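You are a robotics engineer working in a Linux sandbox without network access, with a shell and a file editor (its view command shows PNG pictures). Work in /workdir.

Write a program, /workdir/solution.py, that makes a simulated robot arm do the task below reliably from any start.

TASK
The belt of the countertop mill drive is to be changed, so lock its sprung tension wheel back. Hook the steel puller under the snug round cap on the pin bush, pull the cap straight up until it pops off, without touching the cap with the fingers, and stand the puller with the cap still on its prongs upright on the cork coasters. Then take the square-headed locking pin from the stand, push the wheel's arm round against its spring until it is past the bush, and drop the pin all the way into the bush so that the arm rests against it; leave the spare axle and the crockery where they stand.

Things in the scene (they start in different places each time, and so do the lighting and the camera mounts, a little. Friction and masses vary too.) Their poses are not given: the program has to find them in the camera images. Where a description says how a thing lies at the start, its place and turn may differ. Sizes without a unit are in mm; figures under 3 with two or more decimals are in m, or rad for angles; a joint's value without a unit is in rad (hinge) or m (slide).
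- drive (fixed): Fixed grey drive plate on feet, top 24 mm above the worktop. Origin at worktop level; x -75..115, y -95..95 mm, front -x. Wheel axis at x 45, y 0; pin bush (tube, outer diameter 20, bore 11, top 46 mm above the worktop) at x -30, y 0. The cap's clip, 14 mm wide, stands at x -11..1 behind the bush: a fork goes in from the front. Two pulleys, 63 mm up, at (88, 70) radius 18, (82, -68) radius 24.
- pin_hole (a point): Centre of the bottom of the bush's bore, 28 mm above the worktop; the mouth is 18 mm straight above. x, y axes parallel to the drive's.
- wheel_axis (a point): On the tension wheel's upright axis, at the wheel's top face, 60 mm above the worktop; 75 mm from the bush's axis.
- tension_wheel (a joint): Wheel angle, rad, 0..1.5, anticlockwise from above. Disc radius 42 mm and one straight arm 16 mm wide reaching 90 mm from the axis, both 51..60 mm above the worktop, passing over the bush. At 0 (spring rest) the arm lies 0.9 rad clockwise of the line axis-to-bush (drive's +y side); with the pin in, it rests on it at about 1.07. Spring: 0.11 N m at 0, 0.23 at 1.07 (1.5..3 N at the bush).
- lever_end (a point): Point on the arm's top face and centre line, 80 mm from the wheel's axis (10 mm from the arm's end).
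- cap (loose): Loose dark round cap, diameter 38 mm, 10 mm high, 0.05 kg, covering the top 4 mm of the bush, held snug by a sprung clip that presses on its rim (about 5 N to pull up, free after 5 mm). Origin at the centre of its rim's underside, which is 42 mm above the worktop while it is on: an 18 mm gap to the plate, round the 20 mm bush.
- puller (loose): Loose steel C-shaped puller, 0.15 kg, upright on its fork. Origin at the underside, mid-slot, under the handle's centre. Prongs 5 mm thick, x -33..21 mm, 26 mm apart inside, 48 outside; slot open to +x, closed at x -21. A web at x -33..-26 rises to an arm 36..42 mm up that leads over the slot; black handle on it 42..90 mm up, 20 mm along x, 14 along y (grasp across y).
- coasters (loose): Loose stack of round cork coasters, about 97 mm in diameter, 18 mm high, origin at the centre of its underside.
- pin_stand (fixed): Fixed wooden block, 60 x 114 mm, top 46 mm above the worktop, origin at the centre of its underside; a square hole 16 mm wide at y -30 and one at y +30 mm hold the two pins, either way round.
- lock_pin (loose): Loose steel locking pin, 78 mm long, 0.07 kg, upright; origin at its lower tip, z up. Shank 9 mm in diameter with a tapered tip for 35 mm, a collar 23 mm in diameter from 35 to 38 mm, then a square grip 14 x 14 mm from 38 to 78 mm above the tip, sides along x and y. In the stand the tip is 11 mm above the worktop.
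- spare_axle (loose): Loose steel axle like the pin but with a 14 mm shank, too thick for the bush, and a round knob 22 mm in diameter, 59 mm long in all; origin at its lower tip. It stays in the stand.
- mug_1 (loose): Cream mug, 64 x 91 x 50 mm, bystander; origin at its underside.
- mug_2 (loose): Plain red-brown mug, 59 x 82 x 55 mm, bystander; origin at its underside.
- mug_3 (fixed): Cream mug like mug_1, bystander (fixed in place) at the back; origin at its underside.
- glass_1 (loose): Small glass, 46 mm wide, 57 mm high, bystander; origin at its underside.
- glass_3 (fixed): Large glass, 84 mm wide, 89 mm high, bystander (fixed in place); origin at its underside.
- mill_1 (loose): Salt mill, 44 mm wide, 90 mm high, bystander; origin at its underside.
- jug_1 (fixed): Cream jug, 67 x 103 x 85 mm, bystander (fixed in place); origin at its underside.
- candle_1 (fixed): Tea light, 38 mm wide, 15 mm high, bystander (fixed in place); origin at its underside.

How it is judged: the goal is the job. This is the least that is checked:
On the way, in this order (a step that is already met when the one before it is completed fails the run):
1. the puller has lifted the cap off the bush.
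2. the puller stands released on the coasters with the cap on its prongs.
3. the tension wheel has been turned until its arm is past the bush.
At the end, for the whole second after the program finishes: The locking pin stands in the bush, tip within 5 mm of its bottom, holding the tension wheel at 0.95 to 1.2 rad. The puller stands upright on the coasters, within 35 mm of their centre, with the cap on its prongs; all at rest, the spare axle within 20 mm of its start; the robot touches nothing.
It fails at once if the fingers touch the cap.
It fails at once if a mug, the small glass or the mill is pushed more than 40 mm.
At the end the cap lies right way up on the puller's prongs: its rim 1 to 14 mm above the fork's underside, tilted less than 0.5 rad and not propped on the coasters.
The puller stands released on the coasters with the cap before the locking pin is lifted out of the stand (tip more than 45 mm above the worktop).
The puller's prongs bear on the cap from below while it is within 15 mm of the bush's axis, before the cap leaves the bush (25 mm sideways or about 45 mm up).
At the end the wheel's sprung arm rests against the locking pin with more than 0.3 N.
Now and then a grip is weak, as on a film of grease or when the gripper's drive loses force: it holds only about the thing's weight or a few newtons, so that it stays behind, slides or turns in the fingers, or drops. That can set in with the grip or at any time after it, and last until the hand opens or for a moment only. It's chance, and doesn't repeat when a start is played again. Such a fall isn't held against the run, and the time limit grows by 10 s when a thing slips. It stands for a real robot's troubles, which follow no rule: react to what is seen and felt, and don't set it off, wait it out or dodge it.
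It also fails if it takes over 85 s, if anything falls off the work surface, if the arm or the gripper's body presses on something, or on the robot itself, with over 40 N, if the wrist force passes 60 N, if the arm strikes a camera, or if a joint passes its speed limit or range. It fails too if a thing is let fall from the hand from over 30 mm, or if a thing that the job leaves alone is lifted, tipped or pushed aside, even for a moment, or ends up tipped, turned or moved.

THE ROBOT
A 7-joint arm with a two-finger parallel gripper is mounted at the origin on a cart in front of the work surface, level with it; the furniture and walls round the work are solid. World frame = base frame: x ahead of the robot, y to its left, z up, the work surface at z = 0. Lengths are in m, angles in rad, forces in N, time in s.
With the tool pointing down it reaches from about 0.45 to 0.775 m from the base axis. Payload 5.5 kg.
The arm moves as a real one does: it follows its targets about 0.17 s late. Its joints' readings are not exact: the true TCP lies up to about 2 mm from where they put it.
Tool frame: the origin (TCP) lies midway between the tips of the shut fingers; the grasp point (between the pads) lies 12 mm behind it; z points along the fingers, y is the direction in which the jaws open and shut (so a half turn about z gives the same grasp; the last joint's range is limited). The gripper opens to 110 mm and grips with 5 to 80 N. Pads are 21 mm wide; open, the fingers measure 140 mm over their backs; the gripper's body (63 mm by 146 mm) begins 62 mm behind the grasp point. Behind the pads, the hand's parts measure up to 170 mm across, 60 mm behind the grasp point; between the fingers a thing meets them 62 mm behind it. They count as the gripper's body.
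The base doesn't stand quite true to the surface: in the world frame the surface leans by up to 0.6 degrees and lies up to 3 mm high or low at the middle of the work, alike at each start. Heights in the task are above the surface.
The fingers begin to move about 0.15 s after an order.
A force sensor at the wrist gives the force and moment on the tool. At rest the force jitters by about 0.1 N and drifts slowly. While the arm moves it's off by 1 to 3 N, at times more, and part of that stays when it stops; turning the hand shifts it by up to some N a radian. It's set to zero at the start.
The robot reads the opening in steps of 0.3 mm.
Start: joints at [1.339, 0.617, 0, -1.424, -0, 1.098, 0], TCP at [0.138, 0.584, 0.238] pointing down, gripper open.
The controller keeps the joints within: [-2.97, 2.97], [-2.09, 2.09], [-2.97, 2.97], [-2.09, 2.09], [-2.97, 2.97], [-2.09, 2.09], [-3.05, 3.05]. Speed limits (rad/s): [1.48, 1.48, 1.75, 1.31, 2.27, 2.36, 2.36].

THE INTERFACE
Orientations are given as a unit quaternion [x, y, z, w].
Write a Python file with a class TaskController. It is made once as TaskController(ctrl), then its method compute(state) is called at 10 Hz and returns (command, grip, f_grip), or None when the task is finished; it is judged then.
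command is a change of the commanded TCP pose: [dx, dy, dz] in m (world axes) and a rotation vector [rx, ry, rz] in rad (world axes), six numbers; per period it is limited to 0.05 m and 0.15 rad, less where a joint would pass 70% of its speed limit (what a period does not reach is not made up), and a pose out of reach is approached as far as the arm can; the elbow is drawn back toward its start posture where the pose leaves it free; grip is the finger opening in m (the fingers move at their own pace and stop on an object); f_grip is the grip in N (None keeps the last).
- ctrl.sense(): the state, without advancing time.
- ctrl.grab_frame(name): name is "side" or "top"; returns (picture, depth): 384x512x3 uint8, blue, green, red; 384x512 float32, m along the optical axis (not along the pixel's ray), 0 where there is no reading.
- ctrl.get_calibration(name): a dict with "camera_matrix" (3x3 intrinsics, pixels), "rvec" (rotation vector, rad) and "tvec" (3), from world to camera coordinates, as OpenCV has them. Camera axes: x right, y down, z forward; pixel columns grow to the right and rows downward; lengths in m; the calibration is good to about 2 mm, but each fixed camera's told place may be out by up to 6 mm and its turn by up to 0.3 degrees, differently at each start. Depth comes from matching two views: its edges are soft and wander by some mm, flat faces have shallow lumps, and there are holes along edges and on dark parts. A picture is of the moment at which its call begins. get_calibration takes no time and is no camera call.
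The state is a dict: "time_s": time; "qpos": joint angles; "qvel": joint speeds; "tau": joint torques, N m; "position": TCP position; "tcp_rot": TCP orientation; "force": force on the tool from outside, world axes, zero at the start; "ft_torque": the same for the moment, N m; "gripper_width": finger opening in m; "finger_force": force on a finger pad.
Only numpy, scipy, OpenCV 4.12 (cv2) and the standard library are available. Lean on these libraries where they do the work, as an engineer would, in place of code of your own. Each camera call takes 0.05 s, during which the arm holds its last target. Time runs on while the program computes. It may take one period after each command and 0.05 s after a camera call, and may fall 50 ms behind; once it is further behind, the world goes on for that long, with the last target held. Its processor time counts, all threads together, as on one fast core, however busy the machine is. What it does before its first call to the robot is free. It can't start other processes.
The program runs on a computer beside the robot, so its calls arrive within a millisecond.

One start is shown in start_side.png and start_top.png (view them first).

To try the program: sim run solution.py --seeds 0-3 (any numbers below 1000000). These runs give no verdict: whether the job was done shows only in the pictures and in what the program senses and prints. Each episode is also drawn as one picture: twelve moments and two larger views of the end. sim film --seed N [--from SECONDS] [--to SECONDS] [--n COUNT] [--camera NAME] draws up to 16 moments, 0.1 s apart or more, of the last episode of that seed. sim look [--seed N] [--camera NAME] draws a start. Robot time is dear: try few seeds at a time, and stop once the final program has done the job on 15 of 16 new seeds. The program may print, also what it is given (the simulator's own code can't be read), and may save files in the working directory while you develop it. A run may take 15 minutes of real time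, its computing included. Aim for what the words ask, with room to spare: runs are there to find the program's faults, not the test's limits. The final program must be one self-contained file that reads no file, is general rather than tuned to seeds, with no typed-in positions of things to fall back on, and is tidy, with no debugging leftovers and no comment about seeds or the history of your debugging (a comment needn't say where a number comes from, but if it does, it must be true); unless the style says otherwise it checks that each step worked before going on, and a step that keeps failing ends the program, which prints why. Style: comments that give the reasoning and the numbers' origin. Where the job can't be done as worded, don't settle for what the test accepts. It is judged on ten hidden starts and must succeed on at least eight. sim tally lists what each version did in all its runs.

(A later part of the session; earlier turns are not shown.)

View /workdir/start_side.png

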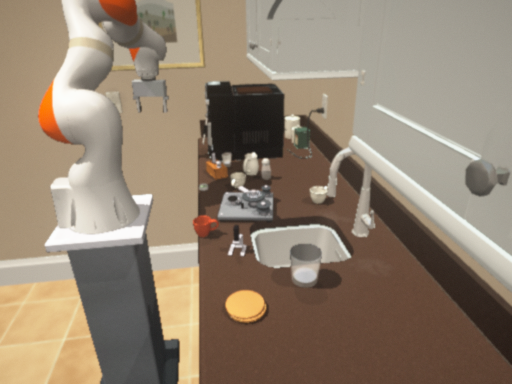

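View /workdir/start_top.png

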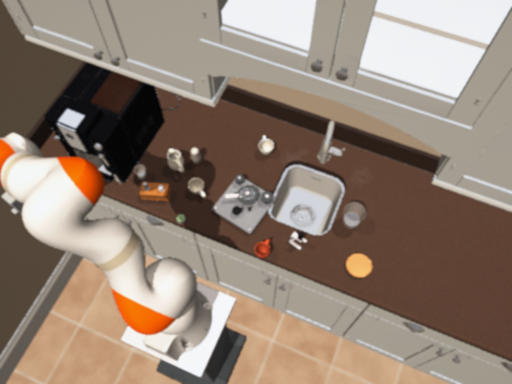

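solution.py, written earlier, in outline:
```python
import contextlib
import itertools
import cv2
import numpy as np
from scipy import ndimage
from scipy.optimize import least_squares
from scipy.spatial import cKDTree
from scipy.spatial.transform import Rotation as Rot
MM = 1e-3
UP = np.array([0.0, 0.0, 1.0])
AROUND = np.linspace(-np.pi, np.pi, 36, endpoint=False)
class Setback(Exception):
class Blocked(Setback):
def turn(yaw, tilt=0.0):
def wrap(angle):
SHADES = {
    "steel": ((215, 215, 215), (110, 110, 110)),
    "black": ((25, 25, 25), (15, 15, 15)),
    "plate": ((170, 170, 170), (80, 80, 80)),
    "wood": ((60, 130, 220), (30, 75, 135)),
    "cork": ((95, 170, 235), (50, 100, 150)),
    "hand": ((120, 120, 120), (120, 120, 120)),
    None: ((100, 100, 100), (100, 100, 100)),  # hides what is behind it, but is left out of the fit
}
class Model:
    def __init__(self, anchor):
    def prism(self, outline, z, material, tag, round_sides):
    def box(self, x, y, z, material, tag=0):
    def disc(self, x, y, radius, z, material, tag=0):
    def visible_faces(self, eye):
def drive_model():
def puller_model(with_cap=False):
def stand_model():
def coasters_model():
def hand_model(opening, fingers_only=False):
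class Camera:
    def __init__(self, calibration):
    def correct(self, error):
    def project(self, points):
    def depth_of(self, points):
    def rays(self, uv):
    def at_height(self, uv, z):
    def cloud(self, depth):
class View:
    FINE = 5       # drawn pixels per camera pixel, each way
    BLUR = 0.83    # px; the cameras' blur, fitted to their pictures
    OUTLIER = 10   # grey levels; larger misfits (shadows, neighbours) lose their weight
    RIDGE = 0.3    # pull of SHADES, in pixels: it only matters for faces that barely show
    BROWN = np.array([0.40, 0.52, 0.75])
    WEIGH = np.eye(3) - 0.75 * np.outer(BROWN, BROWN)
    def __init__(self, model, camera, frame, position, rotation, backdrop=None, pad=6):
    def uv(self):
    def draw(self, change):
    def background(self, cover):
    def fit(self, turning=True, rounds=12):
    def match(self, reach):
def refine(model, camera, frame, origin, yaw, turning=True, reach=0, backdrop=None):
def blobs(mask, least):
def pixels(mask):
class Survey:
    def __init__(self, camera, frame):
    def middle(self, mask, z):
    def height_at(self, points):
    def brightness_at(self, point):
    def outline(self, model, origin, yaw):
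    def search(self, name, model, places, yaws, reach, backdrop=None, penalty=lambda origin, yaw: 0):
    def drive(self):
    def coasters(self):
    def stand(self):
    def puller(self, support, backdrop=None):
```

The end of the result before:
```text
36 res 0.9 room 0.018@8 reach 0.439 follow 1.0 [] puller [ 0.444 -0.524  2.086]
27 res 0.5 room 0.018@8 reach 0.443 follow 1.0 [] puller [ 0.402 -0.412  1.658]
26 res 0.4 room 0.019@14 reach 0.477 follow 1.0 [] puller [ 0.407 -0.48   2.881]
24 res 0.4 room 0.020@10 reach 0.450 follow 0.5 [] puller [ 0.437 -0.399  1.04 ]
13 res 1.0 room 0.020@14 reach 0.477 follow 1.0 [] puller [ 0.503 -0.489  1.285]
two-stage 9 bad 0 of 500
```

```bash
cd /workdir; md5sum solution.py; sim run solution.py --seeds 500-503 | cut -c1-200 | grep -v -e printed -e drawn
```

```text
3d3e791bcf36faf7061f7e851307d3c0  solution.py
seed 500: ran (51.53 s, 2.27 s of it while the program computed)
  peaks (forces smoothed over 0.04 s; joint_speed as a share of its limit): {'wrist_N': 21.21, 'joint_speed': 0.6}
     18.8 s  the cap took 5.4 N to pull
     29.6 s  the puller stands on the coasters with the cap
     42.8 s  the wheel's arm is past the bush and presses with 3.5 N
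     50.1 s  the pin is at the bottom of the bush and holds the wheel
     50.1 s  done
seed 501: ran (56.46 s, 1.61 s of it while the program computed)
  peaks (forces smoothed over 0.04 s; joint_speed as a share of its limit): {'wrist_N': 22.21, 'joint_speed': 0.61}
     20.4 s  the cap took 5.5 N to pull
     30.1 s  the puller stands on the coasters with the cap
     36.1 s  the grip is slack; gripping again
     47.6 s  the wheel's arm is past the bush and presses with 2.4 N
     55.0 s  the pin is at the bottom of the bush and holds the wheel
     55.0 s  done
seed 502: ran (51.81 s, 1.66 s of it while the program computed)
  peaks (forces smoothed over 0.04 s; joint_speed as a share of its limit): {'wrist_N': 19.62, 'joint_speed': 0.6}
     19.6 s  the cap took 5.4 N to pull
     29.4 s  the puller stands on the coasters with the cap
     42.7 s  the wheel's arm is past the bush and presses with 3.2 N
     50.4 s  the pin is at the bottom of the bush and holds the wheel
     50.4 s  done
seed 503: ran (50.48 s, 1.72 s of it while the program computed)
  peaks (forces smoothed over 0.04 s; joint_speed as a share of its limit): {'wrist_N': 21.27, 'joint_speed': 0.58}
     19.6 s  the cap took 5.1 N to pull
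     26.9 s  the puller stands on the coasters with the cap
     41.5 s  the wheel's arm is past the bush and presses with 3.1 N
     49.0 s  the pin is at the bottom of the bush and holds the wheel
     49.0 s  done
4 run
```

```bash
cd /workdir; sim run solution.py --seeds 504-507 | cut -c1-200 | grep -v -e printed -e drawn
```

```text
seed 504: ran (51.43 s, 1.48 s of it while the program computed)
  peaks (forces smoothed over 0.04 s; joint_speed as a share of its limit): {'wrist_N': 22.15, 'joint_speed': 0.59}
     19.4 s  the cap took 5.3 N to pull
     27.6 s  the puller stands on the coasters with the cap
     42.3 s  the wheel's arm is past the bush and presses with 3.1 N
     50.0 s  the pin is at the bottom of the bush and holds the wheel
     50.0 s  done
seed 505: ran (50.29 s, 1.84 s of it while the program computed)
  peaks (forces smoothed over 0.04 s; joint_speed as a share of its limit): {'wrist_N': 23.93, 'joint_speed': 0.61}
     19.1 s  the cap took 5.7 N to pull
     26.4 s  the puller stands on the coasters with the cap
     41.5 s  the wheel's arm is past the bush and presses with 2.9 N
     48.8 s  the pin is at the bottom of the bush and holds the wheel
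     48.8 s  done
seed 506: ran (50.05 s, 1.4 s of it while the program computed)
  peaks (forces smoothed over 0.04 s; joint_speed as a share of its limit): {'wrist_N': 21.83, 'joint_speed': 0.61}
     17.9 s  the cap took 5.6 N to pull
     25.4 s  the puller stands on the coasters with the cap
     41.1 s  the wheel's arm is past the bush and presses with 2.6 N
     48.6 s  the pin is at the bottom of the bush and holds the wheel
     48.6 s  done
seed 507: ran (53.55 s, 1.2 s of it while the program computed)
  peaks (forces smoothed over 0.04 s; joint_speed as a share of its limit): {'wrist_N': 24.87, 'joint_speed': 0.6}
     17.9 s  the cap took 5.7 N to pull
     29.8 s  the puller stands on the coasters with the cap
     44.8 s  the wheel's arm is past the bush and presses with 2.7 N
     52.1 s  the pin is at the bottom of the bush and holds the wheel
     52.1 s  done
4 run
```

```bash
cd /workdir; sim run solution.py --seeds 508-511 | cut -c1-200 | grep -v -e printed -e drawn
```

```text
seed 508: ran (51.49 s, 2.14 s of it while the program computed)
  peaks (forces smoothed over 0.04 s; joint_speed as a share of its limit): {'wrist_N': 21.71, 'joint_speed': 0.59}
     19.3 s  the cap took 5.1 N to pull
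     29.1 s  the puller stands on the coasters with the cap
     42.4 s  the wheel's arm is past the bush and presses with 2.5 N
     50.0 s  the pin is at the bottom of the bush and holds the wheel
     50.0 s  done
seed 509: ran (52.78 s, 1.43 s of it while the program computed)
  peaks (forces smoothed over 0.04 s; joint_speed as a share of its limit): {'wrist_N': 19.27, 'joint_speed': 0.59}
     18.1 s  the cap took 5.8 N to pull
     29.2 s  the puller stands on the coasters with the cap
     43.6 s  the wheel's arm is past the bush and presses with 2.7 N
     51.3 s  the pin is at the bottom of the bush and holds the wheel
     51.3 s  done
seed 510: ran (55.59 s, 1.84 s of it while the program computed)
  peaks (forces smoothed over 0.04 s; joint_speed as a share of its limit): {'wrist_N': 24.28, 'joint_speed': 0.62}
     17.4 s  the cap took 5.7 N to pull
     30.2 s  the puller stands on the coasters with the cap
     40.7 s  the pin has slid 9 mm; pressing it back
     46.3 s  the wheel's arm is past the bush and presses with 3.1 N
     54.1 s  the pin is at the bottom of the bush and holds the wheel
     54.1 s  done
seed 511: ran (53.38 s, 1.33 s of it while the program computed)
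  peaks (forces smoothed over 0.04 s; joint_speed as a share of its limit): {'wrist_N': 17.27, 'joint_speed': 0.58}
     19.3 s  the cap took 5.6 N to pull
     30.3 s  the puller stands on the coasters with the cap
     43.8 s  the wheel's arm is past the bush and presses with 3.1 N
     51.9 s  the pin is at the bottom of the bush and holds the wheel
     51.9 s  done
4 run
```

```bash
cd /workdir; sim run solution.py --seeds 512-515 | cut -c1-200 | grep -v -e printed -e drawn; python3 - <<'EOF'
import cv2,glob,numpy as np
for name,seeds in (('a',range(500,508)),('b',range(508,516))):
    T=[]
    for s in seeds:
        im=cv2.imread(glob.glob(f'pics/film_*_{s}.png')[0])[675:]
        t=np.hstack([im[150:350,140:460],im[150:370,810:1000][10:210]]); t=cv2.resize(t,None,fx=1.9,fy=1.9,interpolation=cv2.INTER_CUBIC)
        cv2.putText(t,str(s),(5,25),0,.9,(0,255,255),2); T.append(t)
    cv2.imwrite(f'pics/end_{name}.png',np.vstack([np.hstack(T[i:i+2]) for i in range(0,8,2)]))
EOF
```

View /workdir/pics/end_a.png

View /workdir/pics/end_b.png

```text
seed 512: ran (51.79 s, 1.54 s of it while the program computed)
  peaks (forces smoothed over 0.04 s; joint_speed as a share of its limit): {'wrist_N': 24.97, 'joint_speed': 0.57}
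     19.4 s  the cap took 5.7 N to pull
     29.9 s  the puller stands on the coasters with the cap
     43.0 s  the wheel's arm is past the bush and presses with 2.9 N
     50.3 s  the pin is at the bottom of the bush and holds the wheel
     50.3 s  done
seed 513: ran (49.81 s, 1.16 s of it while the program computed)
  peaks (forces smoothed over 0.04 s; joint_speed as a share of its limit): {'wrist_N': 23.17, 'joint_speed': 0.61}
     19.2 s  the cap took 5.8 N to pull
     26.6 s  the puller stands on the coasters with the cap
     41.1 s  the wheel's arm is past the bush and presses with 3.0 N
     48.4 s  the pin is at the bottom of the bush and holds the wheel
     48.4 s  done
seed 514: ran (49.58 s, 1.43 s of it while the program computed)
  peaks (forces smoothed over 0.04 s; joint_speed as a share of its limit): {'wrist_N': 22.46, 'joint_speed': 0.6}
     18.6 s  the cap took 5.3 N to pull
     25.5 s  the puller stands on the coasters with the cap
     40.7 s  the wheel's arm is past the bush and presses with 2.9 N
     48.1 s  the pin is at the bottom of the bush and holds the wheel
     48.1 s  done
seed 515: ran (49.23 s, 1.58 s of it while the program computed)
  peaks (forces smoothed over 0.04 s; joint_speed as a share of its limit): {'wrist_N': 21.59, 'joint_speed': 0.57}
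     18.2 s  the cap took 5.2 N to pull
     27.6 s  the puller stands on the coasters with the cap
     40.5 s  the wheel's arm is past the bush and presses with 2.4 N
     47.8 s  the pin is at the bottom of the bush and holds the wheel
     47.8 s  done
4 run
```

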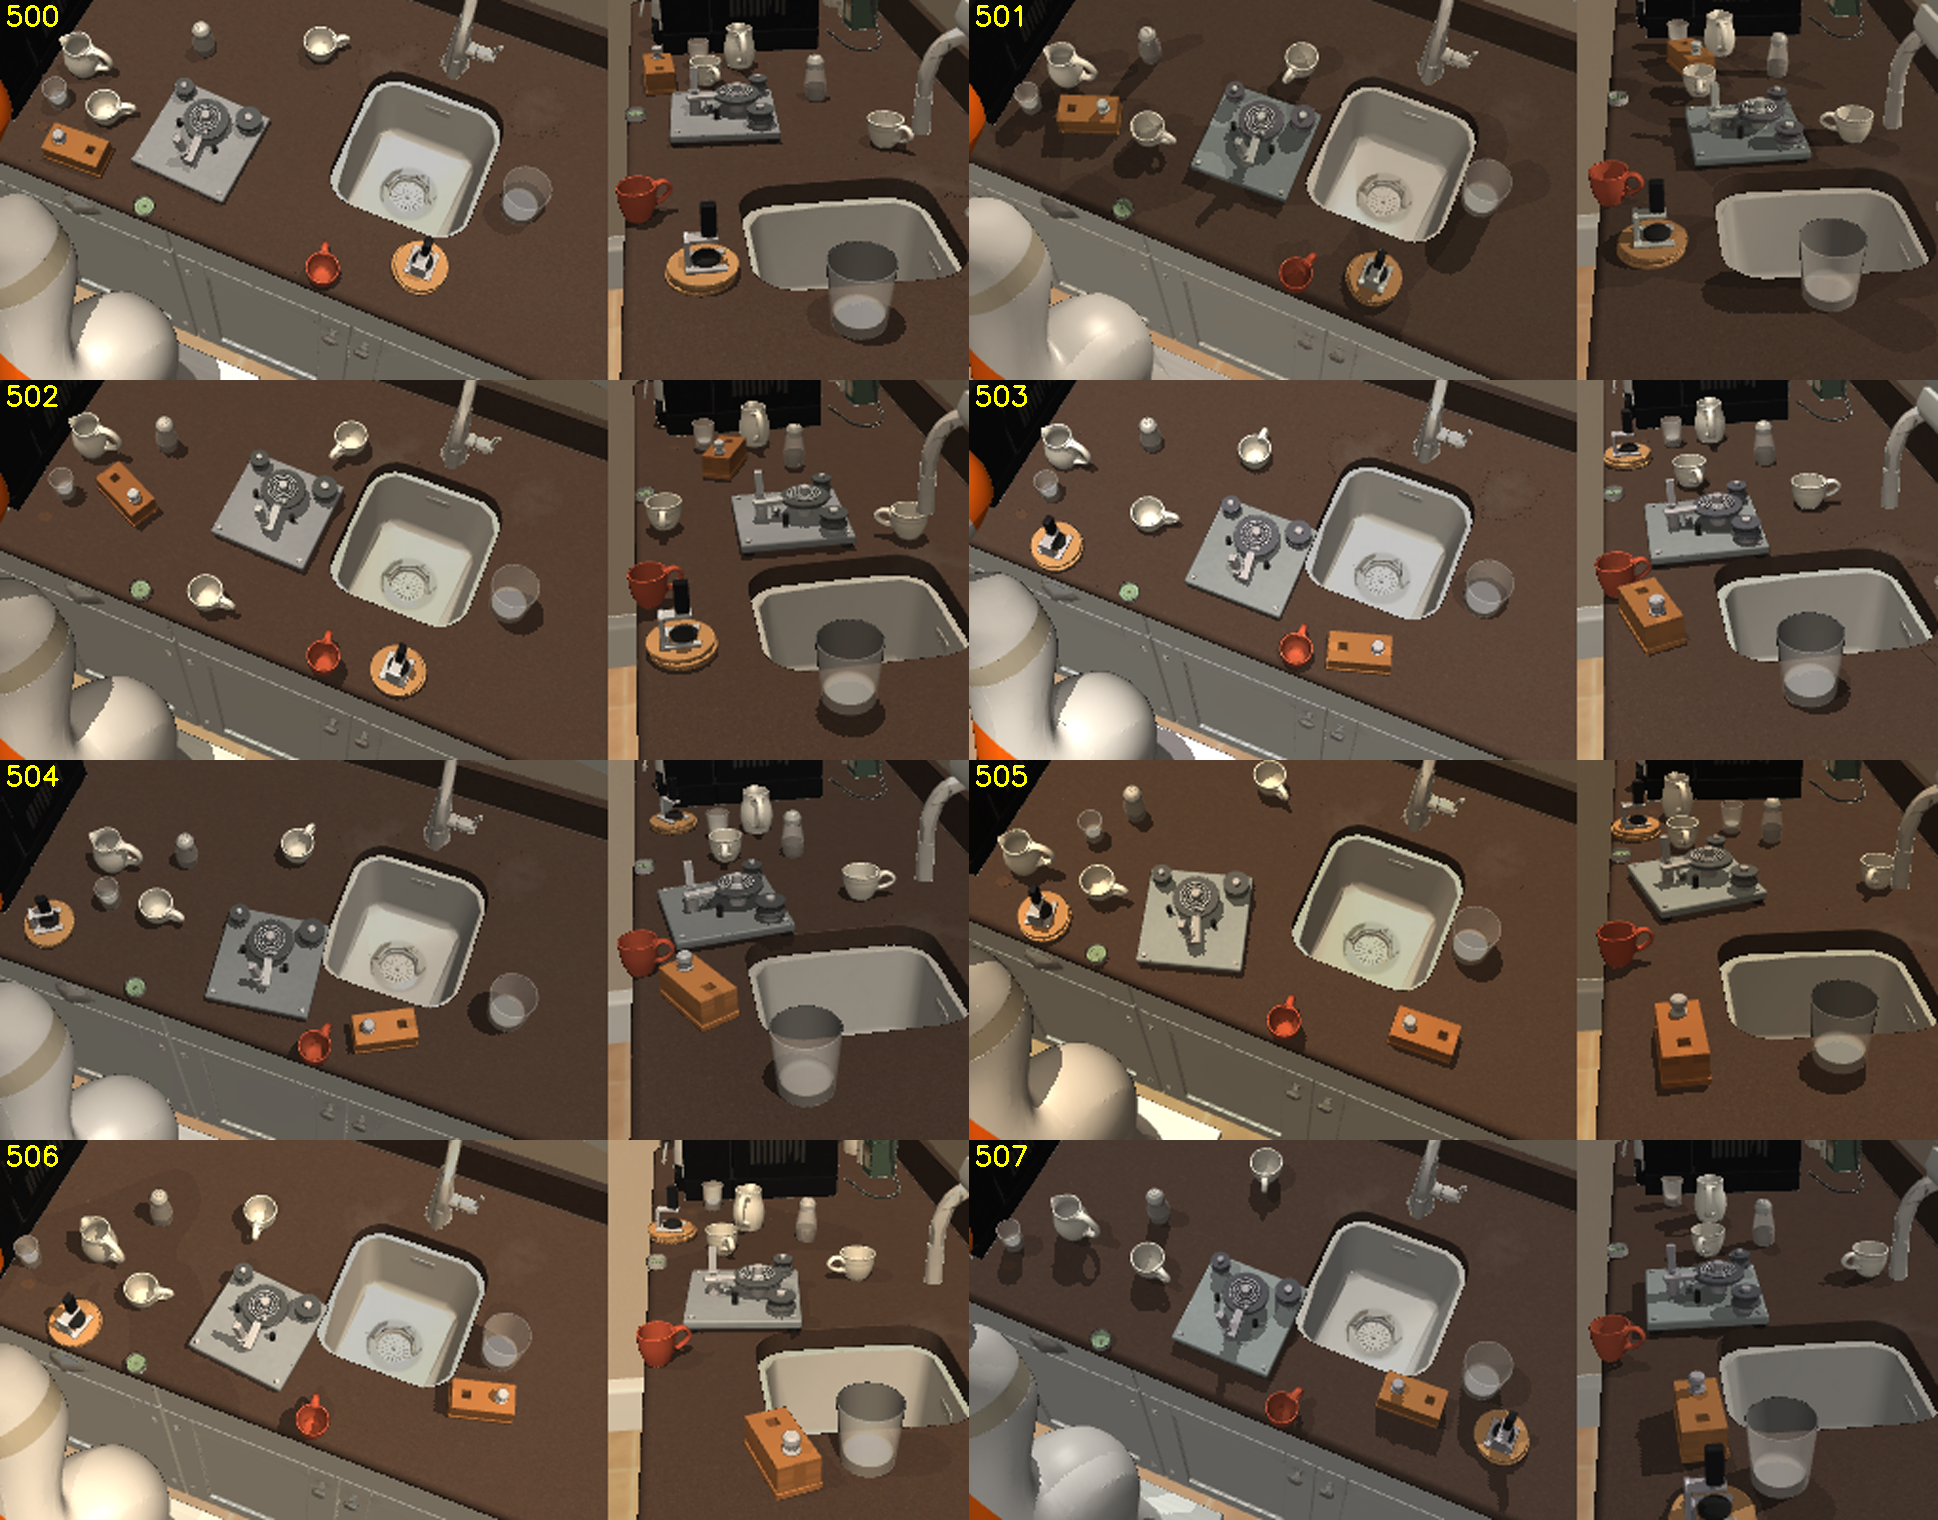

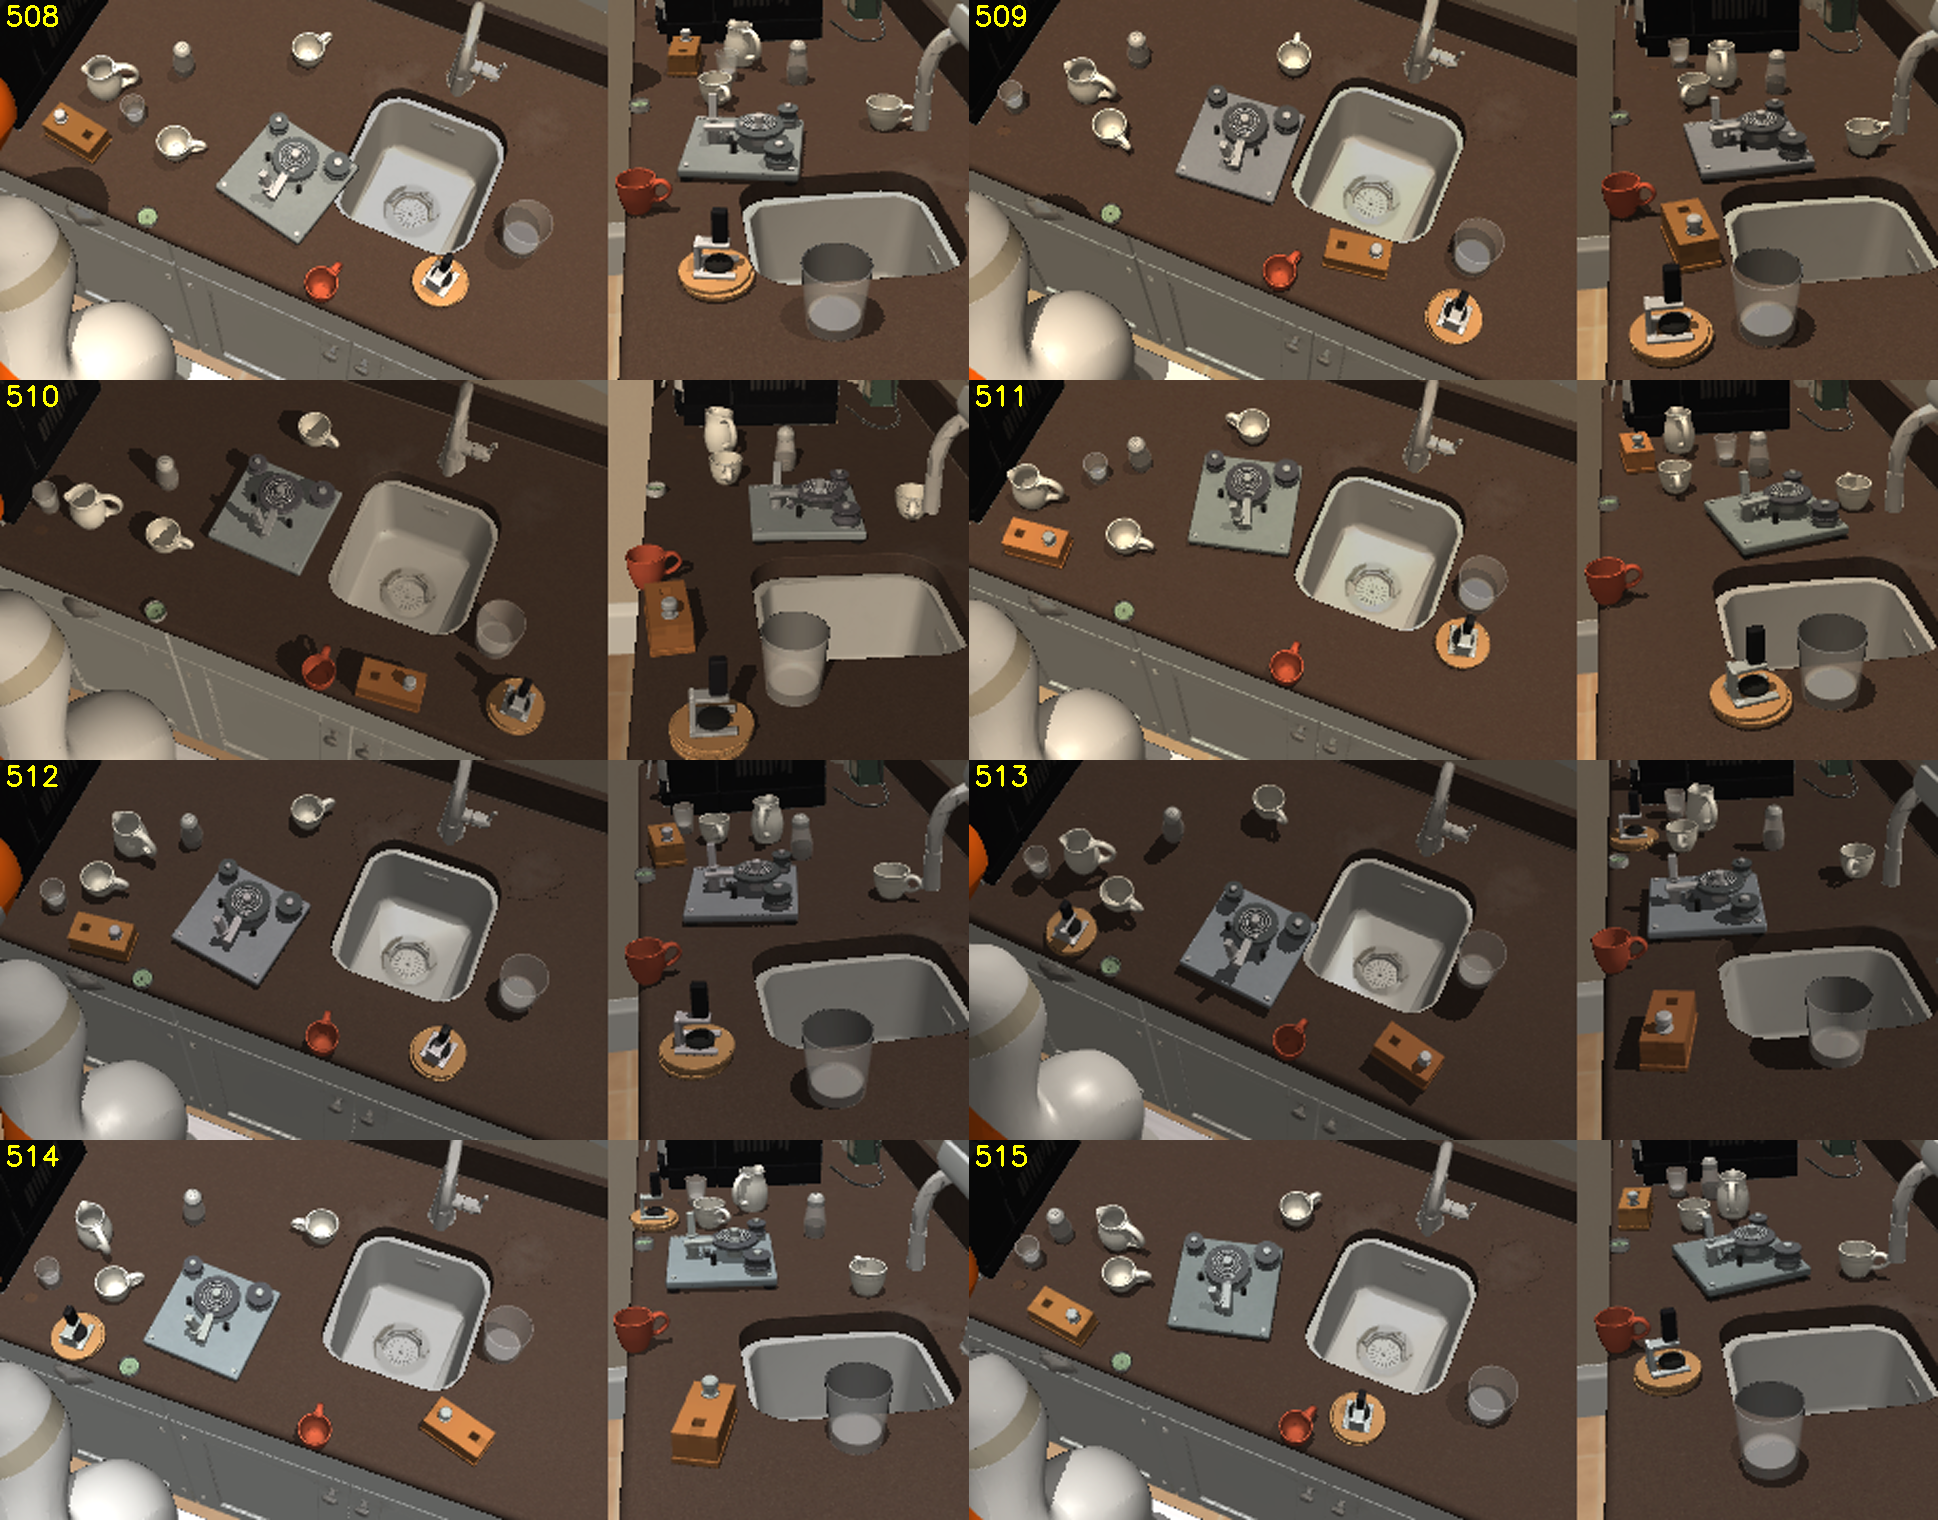

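```bash
cd /workdir; cat > dev/t15.py <<'EOF'
import sys,pickle;sys.path.insert(0,'.');from solution import *
for rid in ('29858','29847','28230','28577'):
    d=pickle.load(open(f'data/r{rid}.pkl','rb')); F=d['frames']
    class C:
        q=[]
        def sense(s): return d['log'][0][0]
        def get_calibration(s,n): return d['cal'][n]
        def grab_frame(s,n): return s.q.pop(0)[2:]
    C.q=F[:4]; c=TaskController(C()); c.look_around()
    t,line=[l for l in d['lines'] if 'refound' in l[1]][0]
    C.q=[f for f in F if f[0]=='top' and f[1]['time_s']<t+.5][-3:]
    sv=Survey(c.top,c.grab('top',3)); b=c.backdrop_without_puller(); o,y=sv.puller(c.support,b); o,y,_=refine(puller_model(),c.top,sv.frame,o,y,backdrop=b)
    print(line,'| now',o.round(3),round(y,2))
EOF
python3 dev/t15.py; md5sum solution.py; grep -n -i -e seed -e debug -e 'open(' solution.py; sim tally | tail -25 | cut -c1-200
```

```text
refound [ 0.466 -0.006  0.025] -0.17 cap_on True | now [ 0.465 -0.007  0.024] -0.15
refound [0.405 0.27  0.02 ] -0.16 cap_on True | now [0.404 0.267 0.018] -0.16
refound [ 0.457 -0.458  0.019] 0.38 cap_on True | now [ 0.455 -0.456  0.017] 0.38
refound [ 0.341 -0.338  0.001] 2.97 cap_on True | now [ 0.338 -0.336 -0.001] 2.97
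3d3e791bcf36faf7061f7e851307d3c0  solution.py
versions 1-21: 60 runs
version 22, dev/runD.py: 1 runs, on seeds 101; peak wrist force 3 N, highest fall 0 mm, largest shift of a thing to be left alone 0 mm
version 23, dev/run.py: 1 runs, on seeds 101; peak wrist force 22 N, highest fall 0 mm, largest shift of a thing to be left alone 0 mm
version 24, solution.py: 4 runs, on seeds 200-203; peak wrist force 25 N, highest fall 669 mm, largest shift of a thing to be left alone 0 mm
version 25, dev/run.py: 1 runs, on seeds 202; peak wrist force 18 N, highest fall 0 mm, largest shift of a thing to be left alone 0 mm
version 26, dev/cap.py: 32 runs, on seeds 203,300-329,404; peak wrist force 0 N, highest fall 0 mm, largest shift of a thing to be left alone 0 mm
version 27, dev/runB.py: 1 runs, on seeds 203; peak wrist force 19 N, highest fall 0 mm, largest shift of a thing to be left alone 0 mm
version 28, dev/runE.py: 1 runs, on seeds 316; peak wrist force 24 N, highest fall 0 mm, largest shift of a thing to be left alone 0 mm
version 29, solution.py: 8 runs, on seeds 400-407; peak wrist force 25 N, highest fall 1 mm, largest shift of a thing to be left alone 1 mm
version 30, dev/run.py: 4 runs, on seeds 312,318,325,404; peak wrist force 25 N, highest fall 1 mm, largest shift of a thing to be left alone 0 mm
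version 31, dev/run.py: 3 runs, on seeds 312,318,326; peak wrist force 64 N, highest fall 1 mm, largest shift of a thing to be left alone 0 mm
version 32, dev/run.py: 1 runs, on seeds 318; peak wrist force 23 N, highest fall 0 mm, largest shift of a thing to be left alone 0 mm
version 33, solution.py as it stands: 16 runs, on seeds 500-515; peak wrist force 25 N, highest fall 1 mm, largest shift of a thing to be left alone 1 mm
```

```bash
cd /workdir; sim tally --help; sim tally | head -12 | cut -c1-260
```

```text
usage: sim tally [-h] [program]

positional arguments:
  program

options:
  -h, --help  show this help message and exit
versions 1-21: 60 runs
version 22, dev/runD.py: 1 runs, on seeds 101; peak wrist force 3 N, highest fall 0 mm, largest shift of a thing to be left alone 0 mm
version 23, dev/run.py: 1 runs, on seeds 101; peak wrist force 22 N, highest fall 0 mm, largest shift of a thing to be left alone 0 mm
version 24, solution.py: 4 runs, on seeds 200-203; peak wrist force 25 N, highest fall 669 mm, largest shift of a thing to be left alone 0 mm
version 25, dev/run.py: 1 runs, on seeds 202; peak wrist force 18 N, highest fall 0 mm, largest shift of a thing to be left alone 0 mm
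version 26, dev/cap.py: 32 runs, on seeds 203,300-329,404; peak wrist force 0 N, highest fall 0 mm, largest shift of a thing to be left alone 0 mm
version 27, dev/runB.py: 1 runs, on seeds 203; peak wrist force 19 N, highest fall 0 mm, largest shift of a thing to be left alone 0 mm
version 28, dev/runE.py: 1 runs, on seeds 316; peak wrist force 24 N, highest fall 0 mm, largest shift of a thing to be left alone 0 mm
version 29, solution.py: 8 runs, on seeds 400-407; peak wrist force 25 N, highest fall 1 mm, largest shift of a thing to be left alone 1 mm
version 30, dev/run.py: 4 runs, on seeds 312,318,325,404; peak wrist force 25 N, highest fall 1 mm, largest shift of a thing to be left alone 0 mm
version 31, dev/run.py: 3 runs, on seeds 312,318,326; peak wrist force 64 N, highest fall 1 mm, largest shift of a thing to be left alone 0 mm
version 32, dev/run.py: 1 runs, on seeds 318; peak wrist force 23 N, highest fall 0 mm, largest shift of a thing to be left alone 0 mm
```

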